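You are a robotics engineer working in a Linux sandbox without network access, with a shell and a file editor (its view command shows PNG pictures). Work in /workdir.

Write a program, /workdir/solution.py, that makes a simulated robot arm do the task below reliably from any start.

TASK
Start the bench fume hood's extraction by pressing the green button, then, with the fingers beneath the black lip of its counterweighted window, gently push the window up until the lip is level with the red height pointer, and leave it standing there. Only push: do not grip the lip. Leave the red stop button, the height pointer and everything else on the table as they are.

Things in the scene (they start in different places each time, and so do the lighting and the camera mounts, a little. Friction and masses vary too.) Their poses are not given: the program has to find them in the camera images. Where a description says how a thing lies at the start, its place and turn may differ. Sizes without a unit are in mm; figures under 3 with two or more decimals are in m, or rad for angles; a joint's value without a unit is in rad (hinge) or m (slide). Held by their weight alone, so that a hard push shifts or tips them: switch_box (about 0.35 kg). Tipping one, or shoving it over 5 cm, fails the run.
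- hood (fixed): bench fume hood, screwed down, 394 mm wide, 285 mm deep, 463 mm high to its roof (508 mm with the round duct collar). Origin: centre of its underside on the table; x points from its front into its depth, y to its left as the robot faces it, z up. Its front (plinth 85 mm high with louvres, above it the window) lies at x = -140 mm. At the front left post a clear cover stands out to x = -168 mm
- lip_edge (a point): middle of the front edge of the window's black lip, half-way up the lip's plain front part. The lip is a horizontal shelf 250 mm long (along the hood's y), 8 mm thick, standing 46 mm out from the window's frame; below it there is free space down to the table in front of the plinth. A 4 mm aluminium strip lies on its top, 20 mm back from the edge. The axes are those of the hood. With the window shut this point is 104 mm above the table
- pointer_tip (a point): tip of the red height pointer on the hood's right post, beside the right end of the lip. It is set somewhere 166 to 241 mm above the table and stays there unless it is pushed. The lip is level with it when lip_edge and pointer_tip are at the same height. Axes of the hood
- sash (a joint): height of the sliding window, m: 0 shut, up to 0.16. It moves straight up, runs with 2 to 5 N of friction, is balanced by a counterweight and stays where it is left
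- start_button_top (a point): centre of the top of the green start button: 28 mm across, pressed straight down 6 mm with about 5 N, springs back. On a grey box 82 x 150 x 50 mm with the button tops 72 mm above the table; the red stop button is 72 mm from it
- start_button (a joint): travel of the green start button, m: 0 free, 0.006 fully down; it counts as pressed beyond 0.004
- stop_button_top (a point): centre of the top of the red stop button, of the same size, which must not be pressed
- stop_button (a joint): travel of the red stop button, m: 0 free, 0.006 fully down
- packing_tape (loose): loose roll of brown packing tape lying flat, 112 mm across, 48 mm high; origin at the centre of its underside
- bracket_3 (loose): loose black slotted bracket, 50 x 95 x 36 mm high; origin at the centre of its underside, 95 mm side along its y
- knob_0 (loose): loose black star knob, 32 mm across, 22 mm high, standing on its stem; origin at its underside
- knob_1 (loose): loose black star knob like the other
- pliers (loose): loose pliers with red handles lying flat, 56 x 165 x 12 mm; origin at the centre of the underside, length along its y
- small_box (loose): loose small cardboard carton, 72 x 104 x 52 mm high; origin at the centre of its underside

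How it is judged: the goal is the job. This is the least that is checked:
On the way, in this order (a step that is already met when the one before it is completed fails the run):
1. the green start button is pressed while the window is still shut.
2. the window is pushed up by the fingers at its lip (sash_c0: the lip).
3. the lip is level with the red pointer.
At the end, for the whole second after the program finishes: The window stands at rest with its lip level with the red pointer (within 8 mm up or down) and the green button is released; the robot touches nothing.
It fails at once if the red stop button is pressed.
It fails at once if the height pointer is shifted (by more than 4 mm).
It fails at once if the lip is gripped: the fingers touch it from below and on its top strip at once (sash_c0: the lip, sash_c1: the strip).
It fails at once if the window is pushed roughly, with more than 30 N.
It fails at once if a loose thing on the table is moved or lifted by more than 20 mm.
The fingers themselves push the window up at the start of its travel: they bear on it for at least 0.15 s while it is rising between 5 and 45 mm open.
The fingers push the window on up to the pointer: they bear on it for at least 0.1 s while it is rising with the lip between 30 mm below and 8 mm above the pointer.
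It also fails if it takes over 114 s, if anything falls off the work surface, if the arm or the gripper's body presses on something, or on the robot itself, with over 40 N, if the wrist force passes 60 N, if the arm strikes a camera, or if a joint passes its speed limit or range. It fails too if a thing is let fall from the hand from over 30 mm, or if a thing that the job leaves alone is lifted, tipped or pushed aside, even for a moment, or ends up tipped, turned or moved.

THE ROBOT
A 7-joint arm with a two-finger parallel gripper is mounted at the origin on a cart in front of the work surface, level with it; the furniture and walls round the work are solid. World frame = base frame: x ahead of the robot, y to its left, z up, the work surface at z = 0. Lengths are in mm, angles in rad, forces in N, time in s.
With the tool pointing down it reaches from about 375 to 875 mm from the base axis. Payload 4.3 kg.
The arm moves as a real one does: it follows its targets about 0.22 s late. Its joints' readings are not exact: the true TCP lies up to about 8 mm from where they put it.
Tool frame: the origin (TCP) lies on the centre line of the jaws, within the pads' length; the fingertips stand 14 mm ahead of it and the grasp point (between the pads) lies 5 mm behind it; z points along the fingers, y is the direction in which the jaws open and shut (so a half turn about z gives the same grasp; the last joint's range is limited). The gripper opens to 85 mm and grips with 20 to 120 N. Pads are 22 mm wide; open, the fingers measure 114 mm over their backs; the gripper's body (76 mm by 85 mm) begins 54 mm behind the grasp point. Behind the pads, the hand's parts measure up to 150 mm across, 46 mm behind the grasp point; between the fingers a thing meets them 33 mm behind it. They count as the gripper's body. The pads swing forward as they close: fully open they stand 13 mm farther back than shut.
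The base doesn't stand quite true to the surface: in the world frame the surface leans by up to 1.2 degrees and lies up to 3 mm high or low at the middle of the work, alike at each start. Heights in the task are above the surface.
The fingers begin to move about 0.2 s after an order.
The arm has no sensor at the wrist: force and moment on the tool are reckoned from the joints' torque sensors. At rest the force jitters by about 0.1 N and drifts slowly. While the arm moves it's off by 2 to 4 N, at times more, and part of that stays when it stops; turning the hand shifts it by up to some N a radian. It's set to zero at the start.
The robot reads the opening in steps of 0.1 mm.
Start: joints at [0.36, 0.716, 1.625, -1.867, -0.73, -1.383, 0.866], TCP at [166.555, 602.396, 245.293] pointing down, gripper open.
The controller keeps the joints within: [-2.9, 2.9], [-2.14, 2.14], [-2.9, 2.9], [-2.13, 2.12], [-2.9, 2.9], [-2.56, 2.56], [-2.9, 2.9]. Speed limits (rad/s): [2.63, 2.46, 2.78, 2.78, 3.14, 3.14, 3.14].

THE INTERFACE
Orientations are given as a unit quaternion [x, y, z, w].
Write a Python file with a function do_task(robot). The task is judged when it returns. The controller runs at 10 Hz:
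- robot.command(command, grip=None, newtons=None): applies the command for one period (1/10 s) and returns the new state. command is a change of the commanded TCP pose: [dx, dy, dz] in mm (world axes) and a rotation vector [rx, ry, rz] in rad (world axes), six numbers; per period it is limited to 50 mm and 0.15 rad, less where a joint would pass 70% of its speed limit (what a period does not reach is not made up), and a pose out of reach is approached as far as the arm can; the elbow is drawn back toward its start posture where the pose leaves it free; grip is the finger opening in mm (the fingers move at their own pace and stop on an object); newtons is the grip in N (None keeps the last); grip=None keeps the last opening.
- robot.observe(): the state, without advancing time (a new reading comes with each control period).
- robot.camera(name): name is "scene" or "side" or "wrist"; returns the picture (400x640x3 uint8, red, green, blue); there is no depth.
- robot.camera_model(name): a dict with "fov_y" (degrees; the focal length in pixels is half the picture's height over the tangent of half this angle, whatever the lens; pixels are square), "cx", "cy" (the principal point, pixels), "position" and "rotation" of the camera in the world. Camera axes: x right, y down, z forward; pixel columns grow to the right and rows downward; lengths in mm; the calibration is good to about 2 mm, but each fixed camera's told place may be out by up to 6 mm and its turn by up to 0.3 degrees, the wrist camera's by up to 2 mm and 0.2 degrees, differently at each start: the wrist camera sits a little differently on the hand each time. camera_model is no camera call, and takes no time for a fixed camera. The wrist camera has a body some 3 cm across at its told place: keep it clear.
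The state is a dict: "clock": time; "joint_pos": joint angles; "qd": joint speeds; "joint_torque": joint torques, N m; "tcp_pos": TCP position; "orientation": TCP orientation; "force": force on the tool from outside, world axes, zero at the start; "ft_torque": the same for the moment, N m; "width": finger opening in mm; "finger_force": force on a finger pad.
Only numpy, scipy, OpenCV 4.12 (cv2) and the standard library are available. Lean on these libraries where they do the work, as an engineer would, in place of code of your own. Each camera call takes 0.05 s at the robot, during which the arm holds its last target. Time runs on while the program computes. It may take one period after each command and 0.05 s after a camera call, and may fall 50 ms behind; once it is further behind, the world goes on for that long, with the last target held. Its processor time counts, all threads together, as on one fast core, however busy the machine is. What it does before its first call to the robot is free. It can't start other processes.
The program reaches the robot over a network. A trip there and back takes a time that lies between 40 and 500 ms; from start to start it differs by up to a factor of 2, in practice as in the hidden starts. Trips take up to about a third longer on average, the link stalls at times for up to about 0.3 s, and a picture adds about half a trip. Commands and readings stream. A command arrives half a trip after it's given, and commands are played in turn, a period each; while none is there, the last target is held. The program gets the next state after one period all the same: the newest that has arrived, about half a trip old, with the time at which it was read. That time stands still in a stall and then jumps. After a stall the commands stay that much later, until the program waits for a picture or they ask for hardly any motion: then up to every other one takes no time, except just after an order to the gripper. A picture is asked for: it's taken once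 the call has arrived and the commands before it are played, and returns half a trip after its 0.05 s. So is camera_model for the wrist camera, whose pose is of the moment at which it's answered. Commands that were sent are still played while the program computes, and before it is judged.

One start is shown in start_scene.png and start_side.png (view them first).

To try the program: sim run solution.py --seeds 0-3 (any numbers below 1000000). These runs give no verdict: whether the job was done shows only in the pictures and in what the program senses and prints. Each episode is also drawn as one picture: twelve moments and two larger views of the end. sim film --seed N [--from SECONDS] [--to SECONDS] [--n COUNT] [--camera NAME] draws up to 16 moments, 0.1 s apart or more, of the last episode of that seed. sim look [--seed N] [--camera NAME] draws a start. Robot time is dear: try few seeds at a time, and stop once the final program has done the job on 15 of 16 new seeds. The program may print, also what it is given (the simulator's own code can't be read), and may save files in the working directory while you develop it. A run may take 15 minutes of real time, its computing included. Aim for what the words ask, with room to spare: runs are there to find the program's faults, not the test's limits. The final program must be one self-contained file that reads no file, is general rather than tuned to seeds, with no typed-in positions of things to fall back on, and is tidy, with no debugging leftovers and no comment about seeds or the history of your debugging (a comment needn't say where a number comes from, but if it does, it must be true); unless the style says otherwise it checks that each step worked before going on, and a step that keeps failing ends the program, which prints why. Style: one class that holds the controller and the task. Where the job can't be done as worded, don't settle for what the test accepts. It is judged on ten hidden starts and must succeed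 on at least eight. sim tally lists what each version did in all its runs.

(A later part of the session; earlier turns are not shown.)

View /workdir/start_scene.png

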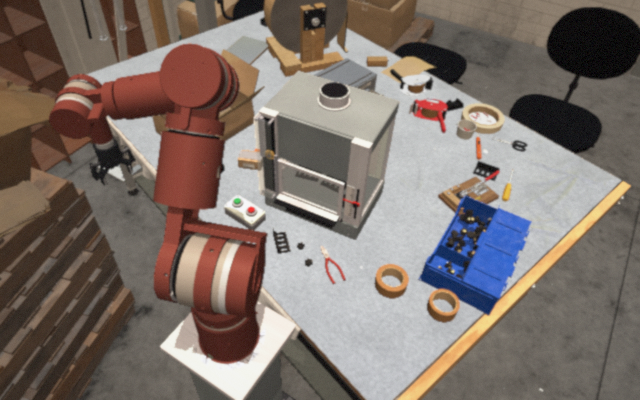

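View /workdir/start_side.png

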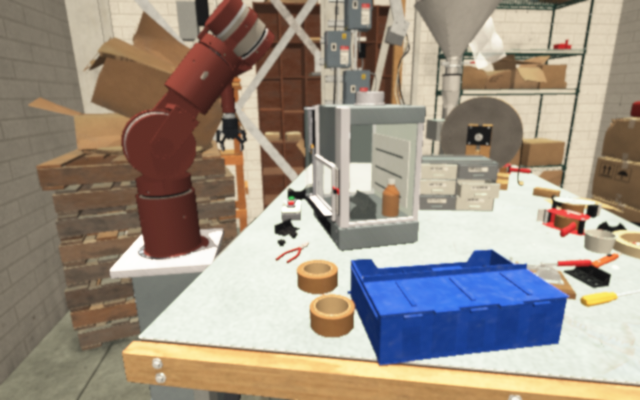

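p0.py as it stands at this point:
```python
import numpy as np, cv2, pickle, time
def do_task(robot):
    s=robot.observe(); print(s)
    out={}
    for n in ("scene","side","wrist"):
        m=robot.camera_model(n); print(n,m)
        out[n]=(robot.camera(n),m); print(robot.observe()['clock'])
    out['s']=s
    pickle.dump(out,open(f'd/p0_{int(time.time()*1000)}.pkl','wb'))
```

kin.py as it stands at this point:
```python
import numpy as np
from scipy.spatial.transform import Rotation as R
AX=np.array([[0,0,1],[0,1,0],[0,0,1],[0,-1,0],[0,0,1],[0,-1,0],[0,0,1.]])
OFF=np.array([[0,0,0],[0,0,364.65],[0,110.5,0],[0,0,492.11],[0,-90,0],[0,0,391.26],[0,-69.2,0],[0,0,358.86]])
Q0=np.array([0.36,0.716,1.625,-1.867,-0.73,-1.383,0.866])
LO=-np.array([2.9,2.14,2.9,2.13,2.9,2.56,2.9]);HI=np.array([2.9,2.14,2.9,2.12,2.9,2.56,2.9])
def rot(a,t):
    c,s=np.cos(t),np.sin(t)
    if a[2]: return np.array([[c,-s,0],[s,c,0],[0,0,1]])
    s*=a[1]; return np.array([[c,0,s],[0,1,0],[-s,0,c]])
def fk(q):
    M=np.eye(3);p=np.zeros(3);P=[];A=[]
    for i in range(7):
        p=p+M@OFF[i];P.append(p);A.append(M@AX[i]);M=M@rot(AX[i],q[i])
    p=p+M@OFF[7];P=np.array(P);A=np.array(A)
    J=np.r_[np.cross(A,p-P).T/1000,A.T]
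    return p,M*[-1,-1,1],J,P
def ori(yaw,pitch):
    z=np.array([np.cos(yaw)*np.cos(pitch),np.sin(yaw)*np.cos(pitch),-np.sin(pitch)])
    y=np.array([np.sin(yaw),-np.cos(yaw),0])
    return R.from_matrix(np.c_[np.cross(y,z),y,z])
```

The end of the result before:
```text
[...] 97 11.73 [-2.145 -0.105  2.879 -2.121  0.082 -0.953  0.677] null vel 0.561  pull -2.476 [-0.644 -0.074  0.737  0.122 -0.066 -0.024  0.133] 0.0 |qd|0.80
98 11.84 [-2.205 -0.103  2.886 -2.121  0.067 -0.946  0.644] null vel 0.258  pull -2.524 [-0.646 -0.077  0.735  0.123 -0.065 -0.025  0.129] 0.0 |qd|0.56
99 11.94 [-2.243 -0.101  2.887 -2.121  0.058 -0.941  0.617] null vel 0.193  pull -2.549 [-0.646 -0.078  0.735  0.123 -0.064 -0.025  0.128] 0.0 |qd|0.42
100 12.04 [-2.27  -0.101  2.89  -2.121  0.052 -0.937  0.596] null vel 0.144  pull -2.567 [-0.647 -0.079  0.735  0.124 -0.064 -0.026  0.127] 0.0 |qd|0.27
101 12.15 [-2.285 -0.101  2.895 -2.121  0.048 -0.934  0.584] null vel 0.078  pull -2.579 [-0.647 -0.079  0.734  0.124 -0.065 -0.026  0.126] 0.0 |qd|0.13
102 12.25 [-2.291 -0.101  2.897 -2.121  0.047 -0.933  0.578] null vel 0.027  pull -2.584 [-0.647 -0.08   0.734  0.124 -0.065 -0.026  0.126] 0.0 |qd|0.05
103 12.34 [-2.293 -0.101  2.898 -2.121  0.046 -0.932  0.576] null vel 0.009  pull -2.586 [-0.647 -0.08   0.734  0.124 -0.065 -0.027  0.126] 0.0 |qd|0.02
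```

```bash
cd /workdir; cat > p0.py <<'E'
import pickle, time
def do_task(robot):
    out={n:(robot.camera(n),robot.camera_model(n)) for n in ("scene","side")}
    pickle.dump(out,open(f'd/s_{int(time.time()*1000)}.pkl','wb'))
E
sim run p0.py --seeds 0-15 | grep -c ran
cat > a2.py <<'E'
import pickle,glob,cv2
from kin import *
np.set_printoptions(precision=2,suppress=True,linewidth=170)
L,P=pickle.load(open(sorted(glob.glob('d/k_*'))[-1],'rb'))
for n,im,m,s in P[:6]:
    Rt=R.from_quat(s['orientation']);print(Rt.inv().apply(m['position']-s['tcp_pos']),np.degrees((Rt.inv()*R.from_quat(m['rotation'])).as_rotvec()),s['width'])
T=[]
for f in sorted(glob.glob('d/s_*')):
    im,m=pickle.load(open(f,'rb'))['scene']
    fo=200/np.tan(np.radians(m['fov_y'])/2)
    X,Y=np.meshgrid(np.arange(900,150,-2.5),np.arange(550,-550,-2.5),indexing='ij')
    c=R.from_quat(m['rotation']).inv().apply(np.c_[X.ravel(),Y.ravel(),np.full(X.size,108)]-m['position'])
    u=(c[:,0]/c[:,2]*fo+m['cx']).reshape(X.shape).astype('f4');v=(c[:,1]/c[:,2]*fo+m['cy']).reshape(X.shape).astype('f4')
    T.append(cv2.remap(im,u,v,cv2.INTER_CUBIC))
cv2.imwrite('m.png',np.vstack([np.hstack(T[i:i+4]) for i in range(0,16,4)])[:,:,::-1])
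E
python3 a2.py
```

View /workdir/m.png

```text
16
[  75.91    0.77 -128.07] [-13.34 -13.4   89.27] 0.0
[  75.94    0.81 -128.06] [-13.34 -13.4   89.27] 0.0
[  75.91    0.77 -128.08] [-13.34 -13.4   89.27] 0.0
[  75.9     0.76 -128.07] [-13.34 -13.4   89.27] 0.0
[  75.91    0.77 -128.07] [-13.34 -13.4   89.27] 0.0
[  75.9     0.74 -128.09] [-13.33 -13.4   89.27] 0.0
```

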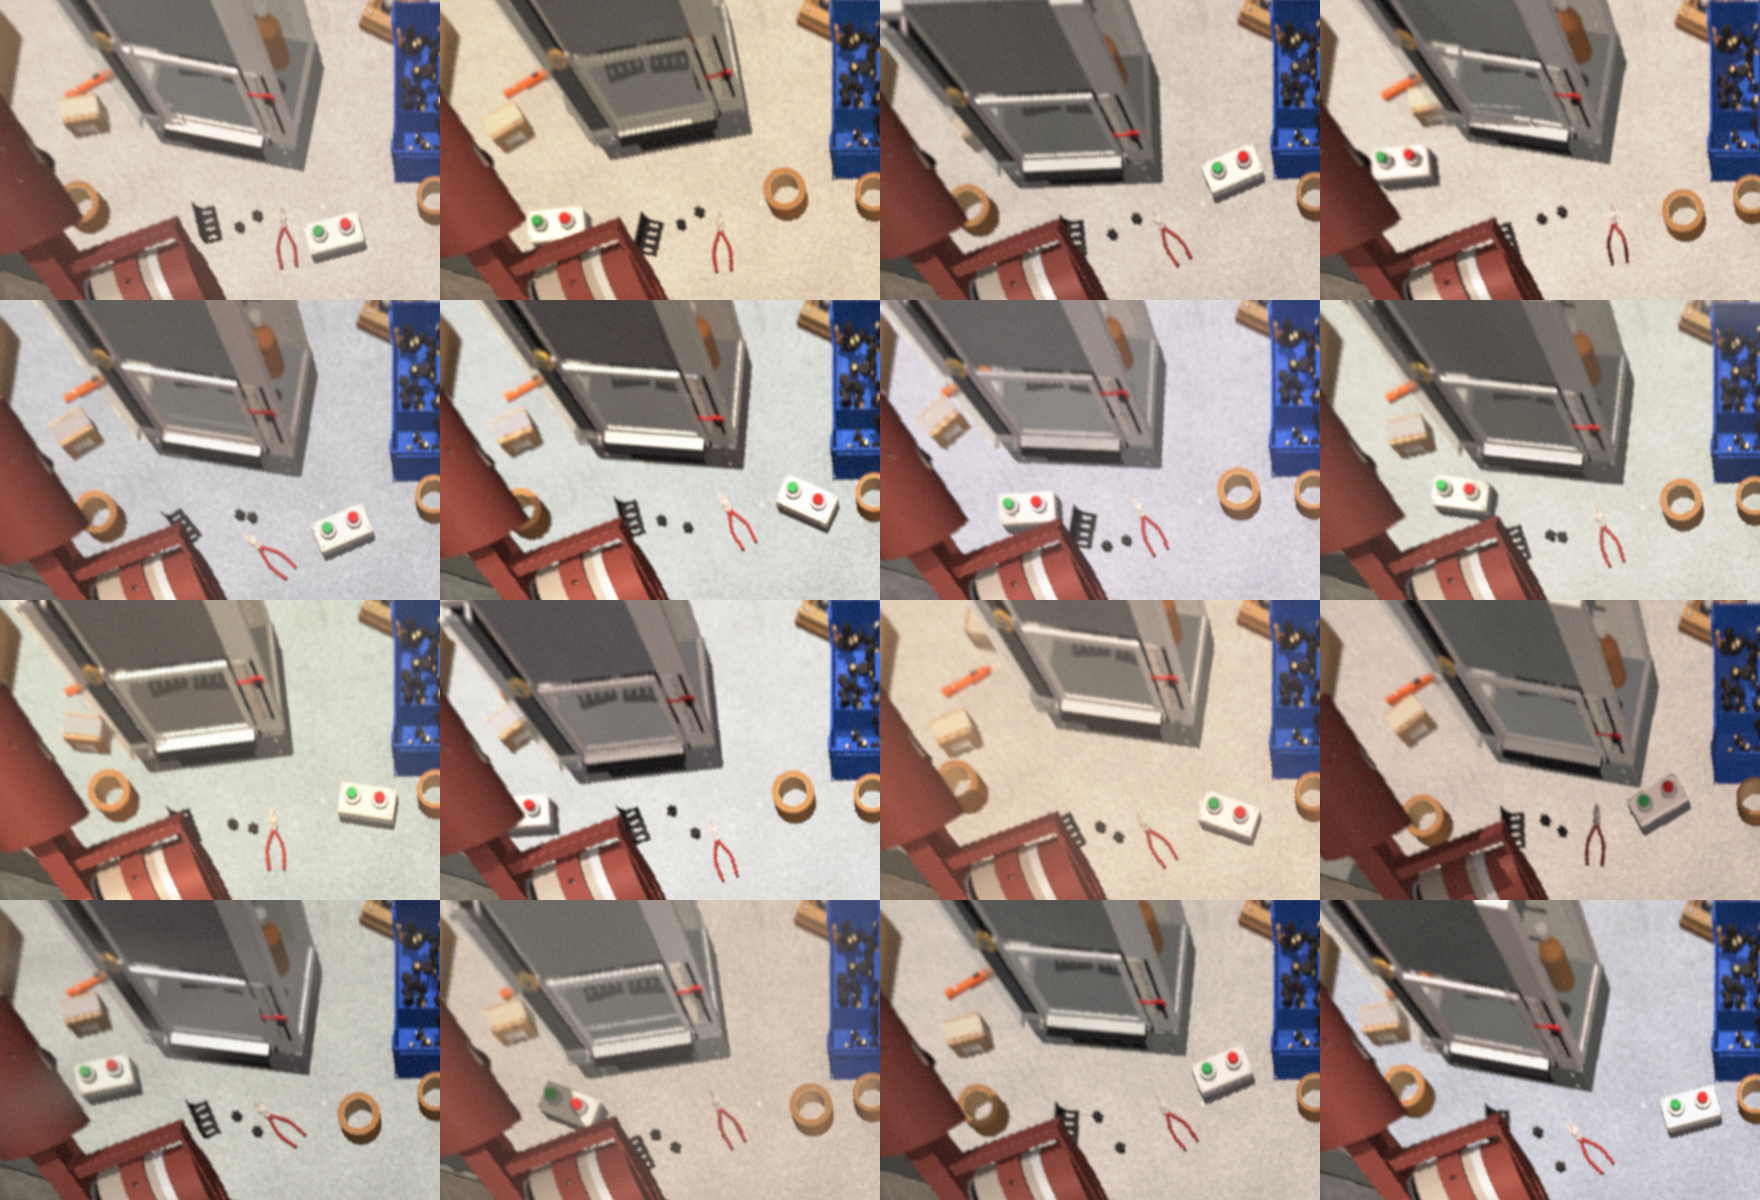

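```bash
cd /workdir; cat >> kin.py <<'E'
def step(q,p,M,gain=.05,cap=.025):
    # model of one controller period
    q=q.copy()
    n=np.linalg.svd(fk(q)[2])[2][-1]
    d=n*np.clip(gain*(n@(Q0-q)),-cap,cap)
    if d[3]<0: d*=np.clip((q[3]+2.03)/.14,0,1)
    q+=d
    for it in range(12):
        pp,MM,J,_=fk(q);e=np.r_[(p-pp)/1000,R.from_matrix(M@MM.T).as_rotvec()]
        if np.abs(e).max()<1e-5: break
        free=np.ones(7,bool)
        for k in range(3):
            Jf=J*free;dq=Jf.T@np.linalg.solve(Jf@Jf.T+1e-5*np.eye(6),e)
            bad=((q>=HI-.01)&(dq>0))|((q<=LO+.01)&(dq<0))
            if not bad.any():break
            free&=~bad
        dq*=min(1,.05/np.abs(dq).max())
        q=np.clip(q+dq,LO+.01,HI-.01)
    return q
def dist(q): return np.linalg.norm(fk(q)[3][6]-[0,0,364.65])
E
cat > a3.py <<'E'
import pickle,glob,cv2
from kin import *
np.set_printoptions(precision=2,suppress=True,linewidth=170)
L,P=pickle.load(open(sorted(glob.glob('d/k_*'))[-1],'rb'))
q=Q0.copy()
for i,(s,p,o) in enumerate(L):
    q=step(q,p,R.from_quat(o).as_matrix())
    if i in (15,34,52,64,84,103): print(q,s['joint_pos'],dist(q))
for q3 in np.arange(-1,3,.4): print(round(q3,1),[round(dist(np.array([0,0,q3,-2.12,q5,0,0]))) for q5 in (-2,-1.5,-1,-.5,0,.5,1,1.5,2,2.9)])
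cv2.imwrite('m.png',np.vstack([cv2.resize(P[3][1][220:400,170:470,::-1],None,fx=4,fy=4,interpolation=cv2.INTER_CUBIC),cv2.resize(cv2.imread('pics/look_7.png')[220:400,0:300],None,fx=4,fy=4,interpolation=cv2.INTER_CUBIC)]).astype(float)**.6*9.5)
E
python3 a3.py 2>/dev/null
```

View /workdir/m.png

```text
[-0.14  0.49  1.82 -1.9  -0.48 -1.39  0.85] [-0.13  0.49  1.82 -1.9  -0.48 -1.39  0.85] 652.3127642226311
[-0.73  0.05  2.22 -2.12 -0.35 -1.01  1.49] [-0.74  0.05  2.22 -2.12 -0.34 -1.01  1.49] 576.6756439688095
[-1.11 -0.42  2.63 -2.09 -0.32 -0.96  2.27] [-1.1  -0.43  2.61 -2.09 -0.31 -0.95  2.26] 573.3565386993914
[-1.27 -0.59  2.68 -2.02 -0.29 -1.09  1.99] [-1.26 -0.6   2.67 -2.02 -0.28 -1.08  1.99] 591.8235507327647
[-1.81 -0.32  2.69 -1.89  0.31 -1.09  0.73] [-1.86 -0.31  2.77 -1.89  0.28 -1.09  0.77] 597.5020667224135
[-2.3  -0.1   2.89 -2.12  0.04 -0.93  0.57] [-2.29 -0.1   2.9  -2.12  0.05 -0.93  0.58] 530.8693471236576
-1.0 [438, 445, 438, 418, 388, 354, 325, 309, 313, 361]
-0.6 [458, 463, 454, 432, 401, 368, 341, 328, 336, 386]
-0.2 [487, 491, 481, 458, 427, 395, 369, 359, 367, 417]
0.2 [519, 523, 513, 491, 460, 429, 404, 393, 402, 450]
0.6 [549, 554, 545, 524, 494, 463, 438, 427, 433, 479]
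1.0 [573, 579, 572, 553, 524, 493, 467, 454, 458, 501]
1.4 [587, 596, 591, 574, 546, 515, 488, 473, 474, 513]
1.8 [591, 602, 600, 584, 558, 527, 499, 481, 479, 514]
2.2 [583, 597, 597, 583, 559, 528, 498, 477, 472, 504]
2.6 [566, 582, 584, 572, 548, 517, 486, 463, 455, 484]
```

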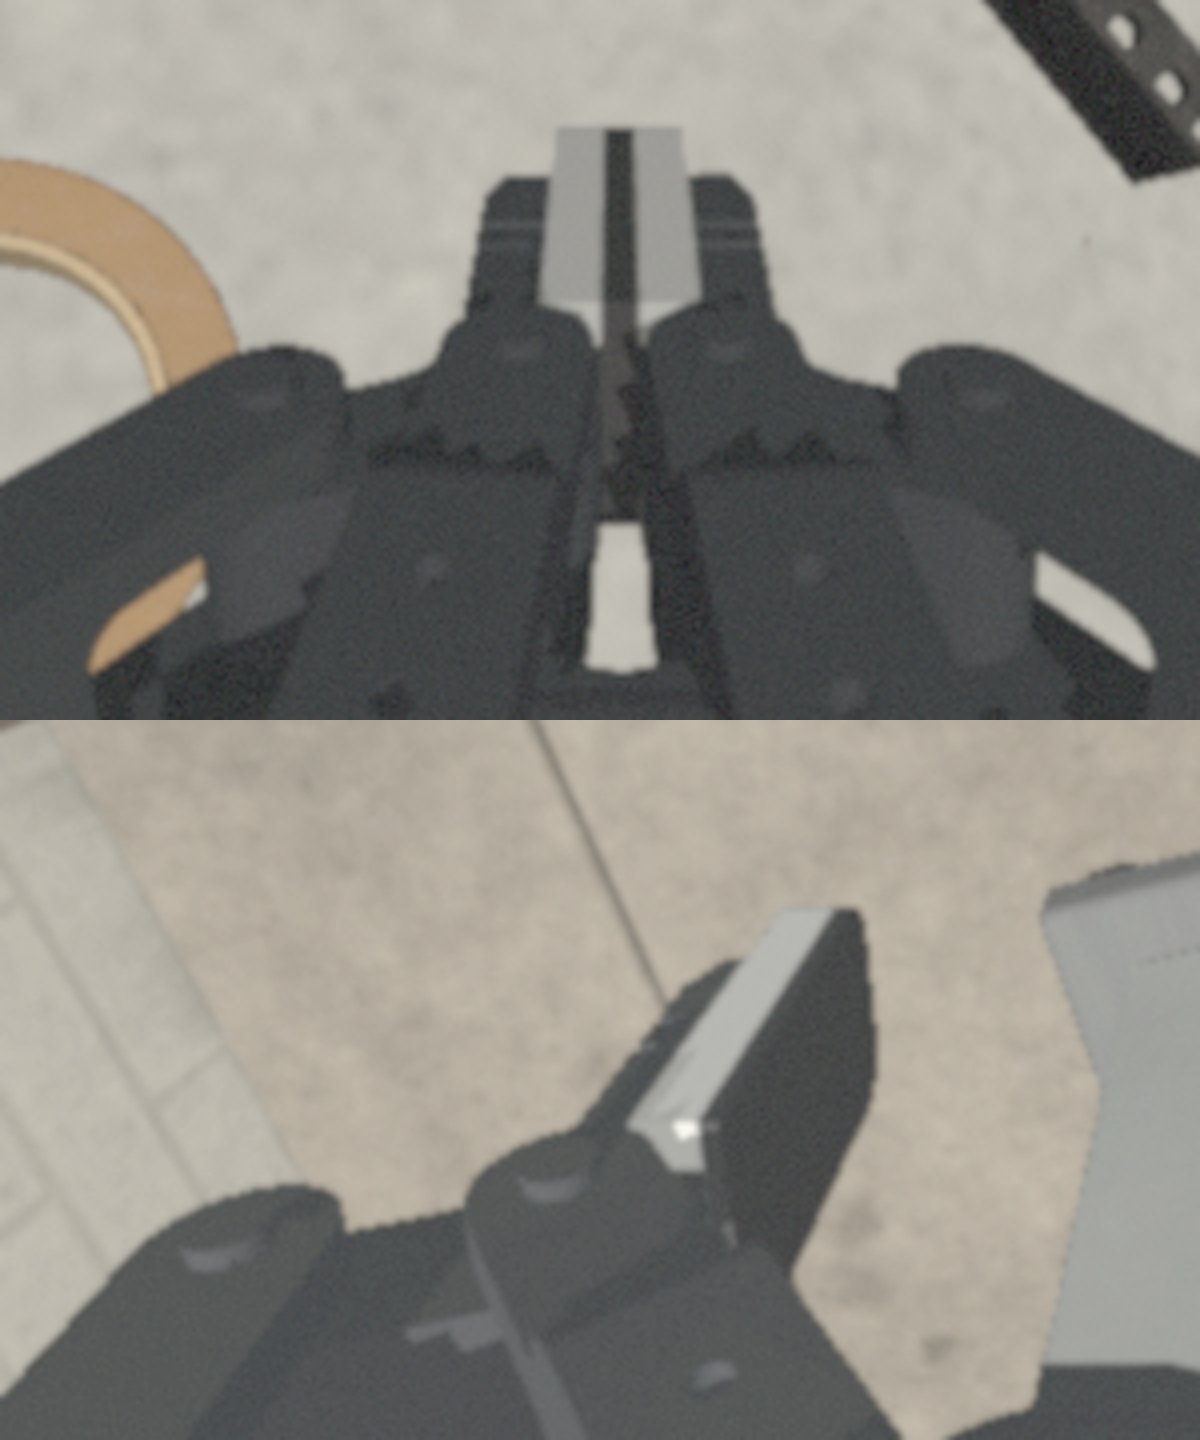

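```bash
cd /workdir; cat >> kin.py <<'E'
D=np.radians
class Sim:
    def __init__(s): s.q=Q0.copy();s.p,M=fk(s.q)[:2];s.R=R.from_matrix(M)
    def go(s,p,Rr,v=25,w=.08,hold=8,name='',show=True):
        p=np.array(p,float);dp=p-s.p;dr=(Rr*s.R.inv()).as_rotvec()
        n=int(max(np.linalg.norm(dp)/v,np.linalg.norm(dr)/w)*1.5)+2
        f=np.r_[(1-np.cos(np.linspace(0,np.pi,n+1)[1:]))/2,np.ones(hold)];e=0;sp=0
        for a in f:
            q=step(s.q,s.p+dp*a,(R.from_rotvec(dr*a)*s.R).as_matrix());sp=max(sp,np.abs(q-s.q).max()*10);s.q=q
            e=max(e,np.linalg.norm(fk(q)[0]-s.p-dp*a))
        s.p=p;s.R=Rr
        if show: print('%-8s'%name,s.q,'D %.0f err %.1f speed %.2f'%(dist(s.q),e,sp),'elbow',fk(s.q)[3][3].round(),'wrist',fk(s.q)[3][5].round())
        return e,sp
E
cat > a4.py <<'E'
from kin import *
np.set_printoptions(precision=2,suppress=True,linewidth=170)
for tip,yaw in [((535,140),0),((460,76),11),((475,150),0),((600,220),-11)]:
  for h in (45,55):
    print(tip,yaw,h)
    s=Sim();Rr=ori(D(yaw-h),D(22))
    s.go([330,450,250],ori(D(30),D(80)),name='a')
    s.go([tip[0]-70,tip[1]+120,250],ori(D(yaw-h),D(45)),name='b')
    s.go([tip[0]-40,tip[1]+30,220],Rr,name='c')
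    s.go([*tip,85],Rr,name='low')
    s.go([*tip,225],Rr,name='high')
E
python3 a4.py
```

```text
(535, 140) 0 45
a        [ 0.21  0.23  1.1  -2.12 -0.44 -0.84  1.05] D 556 err 0.0 speed 1.57 elbow [ 85. 131. 844.] wrist [208. 419. 593.]
b        [ 0.92  0.5   0.16 -2.02 -0.94 -1.14  2.49] D 542 err 0.0 speed 0.94 elbow [ 55. 254. 797.] wrist [226. 421. 474.]
c        [ 1.21  0.84 -0.27 -2.12 -1.19 -1.06  2.86] D 481 err 0.0 speed 1.24 elbow [ 27. 380. 695.] wrist [208. 363. 337.]
low      [ 1.41  1.41 -0.7  -1.97 -0.98 -0.5   2.89] D 502 err 0.0 speed 1.09 elbow [-29. 497. 443.] wrist [248. 332. 203.]
high     [ 1.42  1.11 -0.74 -2.03 -0.97 -0.64  2.66] D 480 err 0.0 speed 0.46 elbow [-42. 452. 584.] wrist [248. 340. 330.]
(535, 140) 0 55
a        [ 0.21  0.23  1.1  -2.12 -0.44 -0.84  1.05] D 556 err 0.0 speed 1.57 elbow [ 85. 131. 844.] wrist [208. 419. 593.]
b        [ 0.68  0.52  0.47 -1.97 -0.91 -1.36  2.61] D 583 err 0.0 speed 0.91 elbow [122. 240. 791.] wrist [256. 454. 479.]
c        [ 0.85  0.77  0.19 -2.06 -1.15 -1.43  2.89] D 537 err 0.0 speed 1.17 elbow [144. 329. 719.] wrist [246. 409. 338.]
low      [ 1.14  1.2  -0.35 -1.88 -1.04 -0.94  2.89] D 557 err 0.0 speed 0.92 elbow [ 92. 462. 545.] wrist [286. 379. 203.]
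high     [ 1.05  0.86 -0.22 -1.97 -1.1  -1.16  2.75] D 537 err 0.0 speed 0.46 elbow [ 91. 378. 686.] wrist [286. 384. 335.]
(460, 76) 11 45
a        [ 0.21  0.23  1.1  -2.12 -0.44 -0.84  1.05] D 556 err 0.0 speed 1.57 elbow [ 85. 131. 844.] wrist [208. 419. 593.]
b        [ 1.82  0.85 -0.92 -2.12 -0.28 -0.53  1.91] D 407 err 0.0 speed 1.49 elbow [-199.  330.  690.] wrist [128. 344. 458.]
c        [ 1.85  1.72 -1.24 -2.12  0.96 -0.32  0.99] D 326 err 0.0 speed 2.15 elbow [-241.  437.  294.] wrist [147. 335. 301.]
low      [ 1.74  1.88 -1.01 -2.04  1.12 -0.13  1.05] D 352 err 0.0 speed 0.38 elbow [-188.  443.  214.] wrist [185. 303. 164.]
high     [ 1.7   1.64 -1.22 -2.12  1.06 -0.17  0.8 ] D 320 err 0.0 speed 0.60 elbow [-172.  473.  331.] wrist [196. 312. 313.]
(460, 76) 11 55
a        [ 0.21  0.23  1.1  -2.12 -0.44 -0.84  1.05] D 556 err 0.0 speed 1.57 elbow [ 85. 131. 844.] wrist [208. 419. 593.]
b        [ 1.53  0.59 -0.51 -2.11 -0.66 -0.85  2.36] D 448 err 0.0 speed 1.17 elbow [-99. 277. 774.] wrist [149. 361. 469.]
c        [ 1.81  1.5  -1.04 -2.12  0.08 -0.39  1.91] D 383 err 0.0 speed 1.78 elbow [-224.  451.  397.] wrist [147. 338. 294.]
low      [ 1.69  1.77 -0.9  -2.05  0.17 -0.21  2.02] D 405 err 0.0 speed 0.41 elbow [-167.  466.  269.] wrist [183. 302. 162.]
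high     [ 1.68  1.54 -1.08 -2.12  0.14 -0.27  1.79] D 378 err 0.0 speed 0.62 elbow [-166.  476.  379.] wrist [192. 314. 297.]
(475, 150) 0 45
a        [ 0.21  0.23  1.1  -2.12 -0.44 -0.84  1.05] D 556 err 0.0 speed 1.57 elbow [ 85. 131. 844.] wrist [208. 419. 593.]
b        [ 1.11  0.49  0.07 -2.05 -0.84 -1.14  2.53] D 522 err 0.0 speed 0.96 elbow [  4. 255. 800.] wrist [166. 429. 476.]
c        [ 1.49  0.92 -0.46 -2.12 -0.95 -0.95  2.79] D 461 err 0.0 speed 1.41 elbow [-80. 399. 662.] wrist [147. 376. 332.]
low      [ 1.52  1.38 -0.64 -2.04 -0.88 -0.54  2.89] D 476 err 0.0 speed 0.86 elbow [-87. 488. 458.] wrist [188. 342. 203.]
high     [ 1.55  1.09 -0.72 -2.09 -0.86 -0.69  2.66] D 454 err 0.0 speed 0.46 elbow [-101.  438.  594.] wrist [188. 351. 329.]
(475, 150) 0 55
a        [ 0.21  0.23  1.1  -2.12 -0.44 -0.84  1.05] D 556 err 0.0 speed 1.57 elbow [ 85. 131. 844.] wrist [208. 419. 593.]
b        [ 0.87  0.5   0.35 -2.   -0.81 -1.34  2.65] D 561 err 0.0 speed 0.94 elbow [ 67. 251. 797.] wrist [196. 462. 481.]
c        [ 1.09  0.78  0.02 -2.08 -1.   -1.35  2.89] D 514 err 0.0 speed 1.19 elbow [ 60. 358. 715.] wrist [186. 419. 338.]
low      [ 1.29  1.21 -0.38 -1.94 -0.9  -0.9   2.89] D 530 err 0.0 speed 0.72 elbow [ 21. 473. 539.] wrist [226. 389. 203.]
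high     [ 1.27  0.9  -0.36 -2.   -0.93 -1.08  2.73] D 509 err 0.0 speed 0.45 elbow [  8. 401. 671.] wrist [226. 395. 334.]
(600, 220) -11 45
a        [ 0.21  0.23  1.1  -2.12 -0.44 -0.84  1.05] D 556 err 0.0 speed 1.57 elbow [ 85. 131. 844.] wrist [208. 419. 593.]
b        [ 0.48  0.71  0.8  -1.72 -1.04 -1.64  2.61] D 688 err 0.0 speed 0.87 elbow [232. 246. 739.] wrist [325. 538. 479.]
c        [ 0.51  0.89  0.69 -1.85 -1.3  -1.84  2.83] D 645 err 0.0 speed 0.43 elbow [281. 283. 673.] wrist [315. 496. 335.]
low      [ 0.61  1.11  0.39 -1.74 -1.38 -1.59  2.89] D 662 err 0.0 speed 0.86 elbow [298. 344. 582.] wrist [355. 464. 203.]
high     [ 0.47  0.88  0.62 -1.84 -1.36 -1.76  2.76] D 646 err 0.0 speed 0.38 elbow [288. 270. 678.] wrist [355. 468. 336.]
(600, 220) -11 55
a        [ 0.21  0.23  1.1  -2.12 -0.44 -0.84  1.05] D 556 err 0.0 speed 1.57 elbow [ 85. 131. 844.] wrist [208. 419. 593.]
b        [ 0.5   0.77  0.79 -1.56 -0.99 -1.76  2.67] D 727 err 0.0 speed 0.82 elbow [250. 261. 716.] wrist [361. 567. 481.]
c        [ 0.53  0.95  0.66 -1.66 -1.21 -1.92  2.8 ] D 698 err 0.0 speed 0.37 elbow [289. 299. 650.] wrist [362. 535. 333.]
low      [ 0.48  1.18  0.61 -1.59 -1.36 -1.84  2.88] D 715 err 0.0 speed 0.36 elbow [354. 308. 550.] wrist [401. 503. 203.]
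high     [ 0.45  0.95  0.68 -1.66 -1.28 -1.91  2.75] D 700 err 0.0 speed 0.36 elbow [315. 273. 649.] wrist [402. 507. 335.]
```

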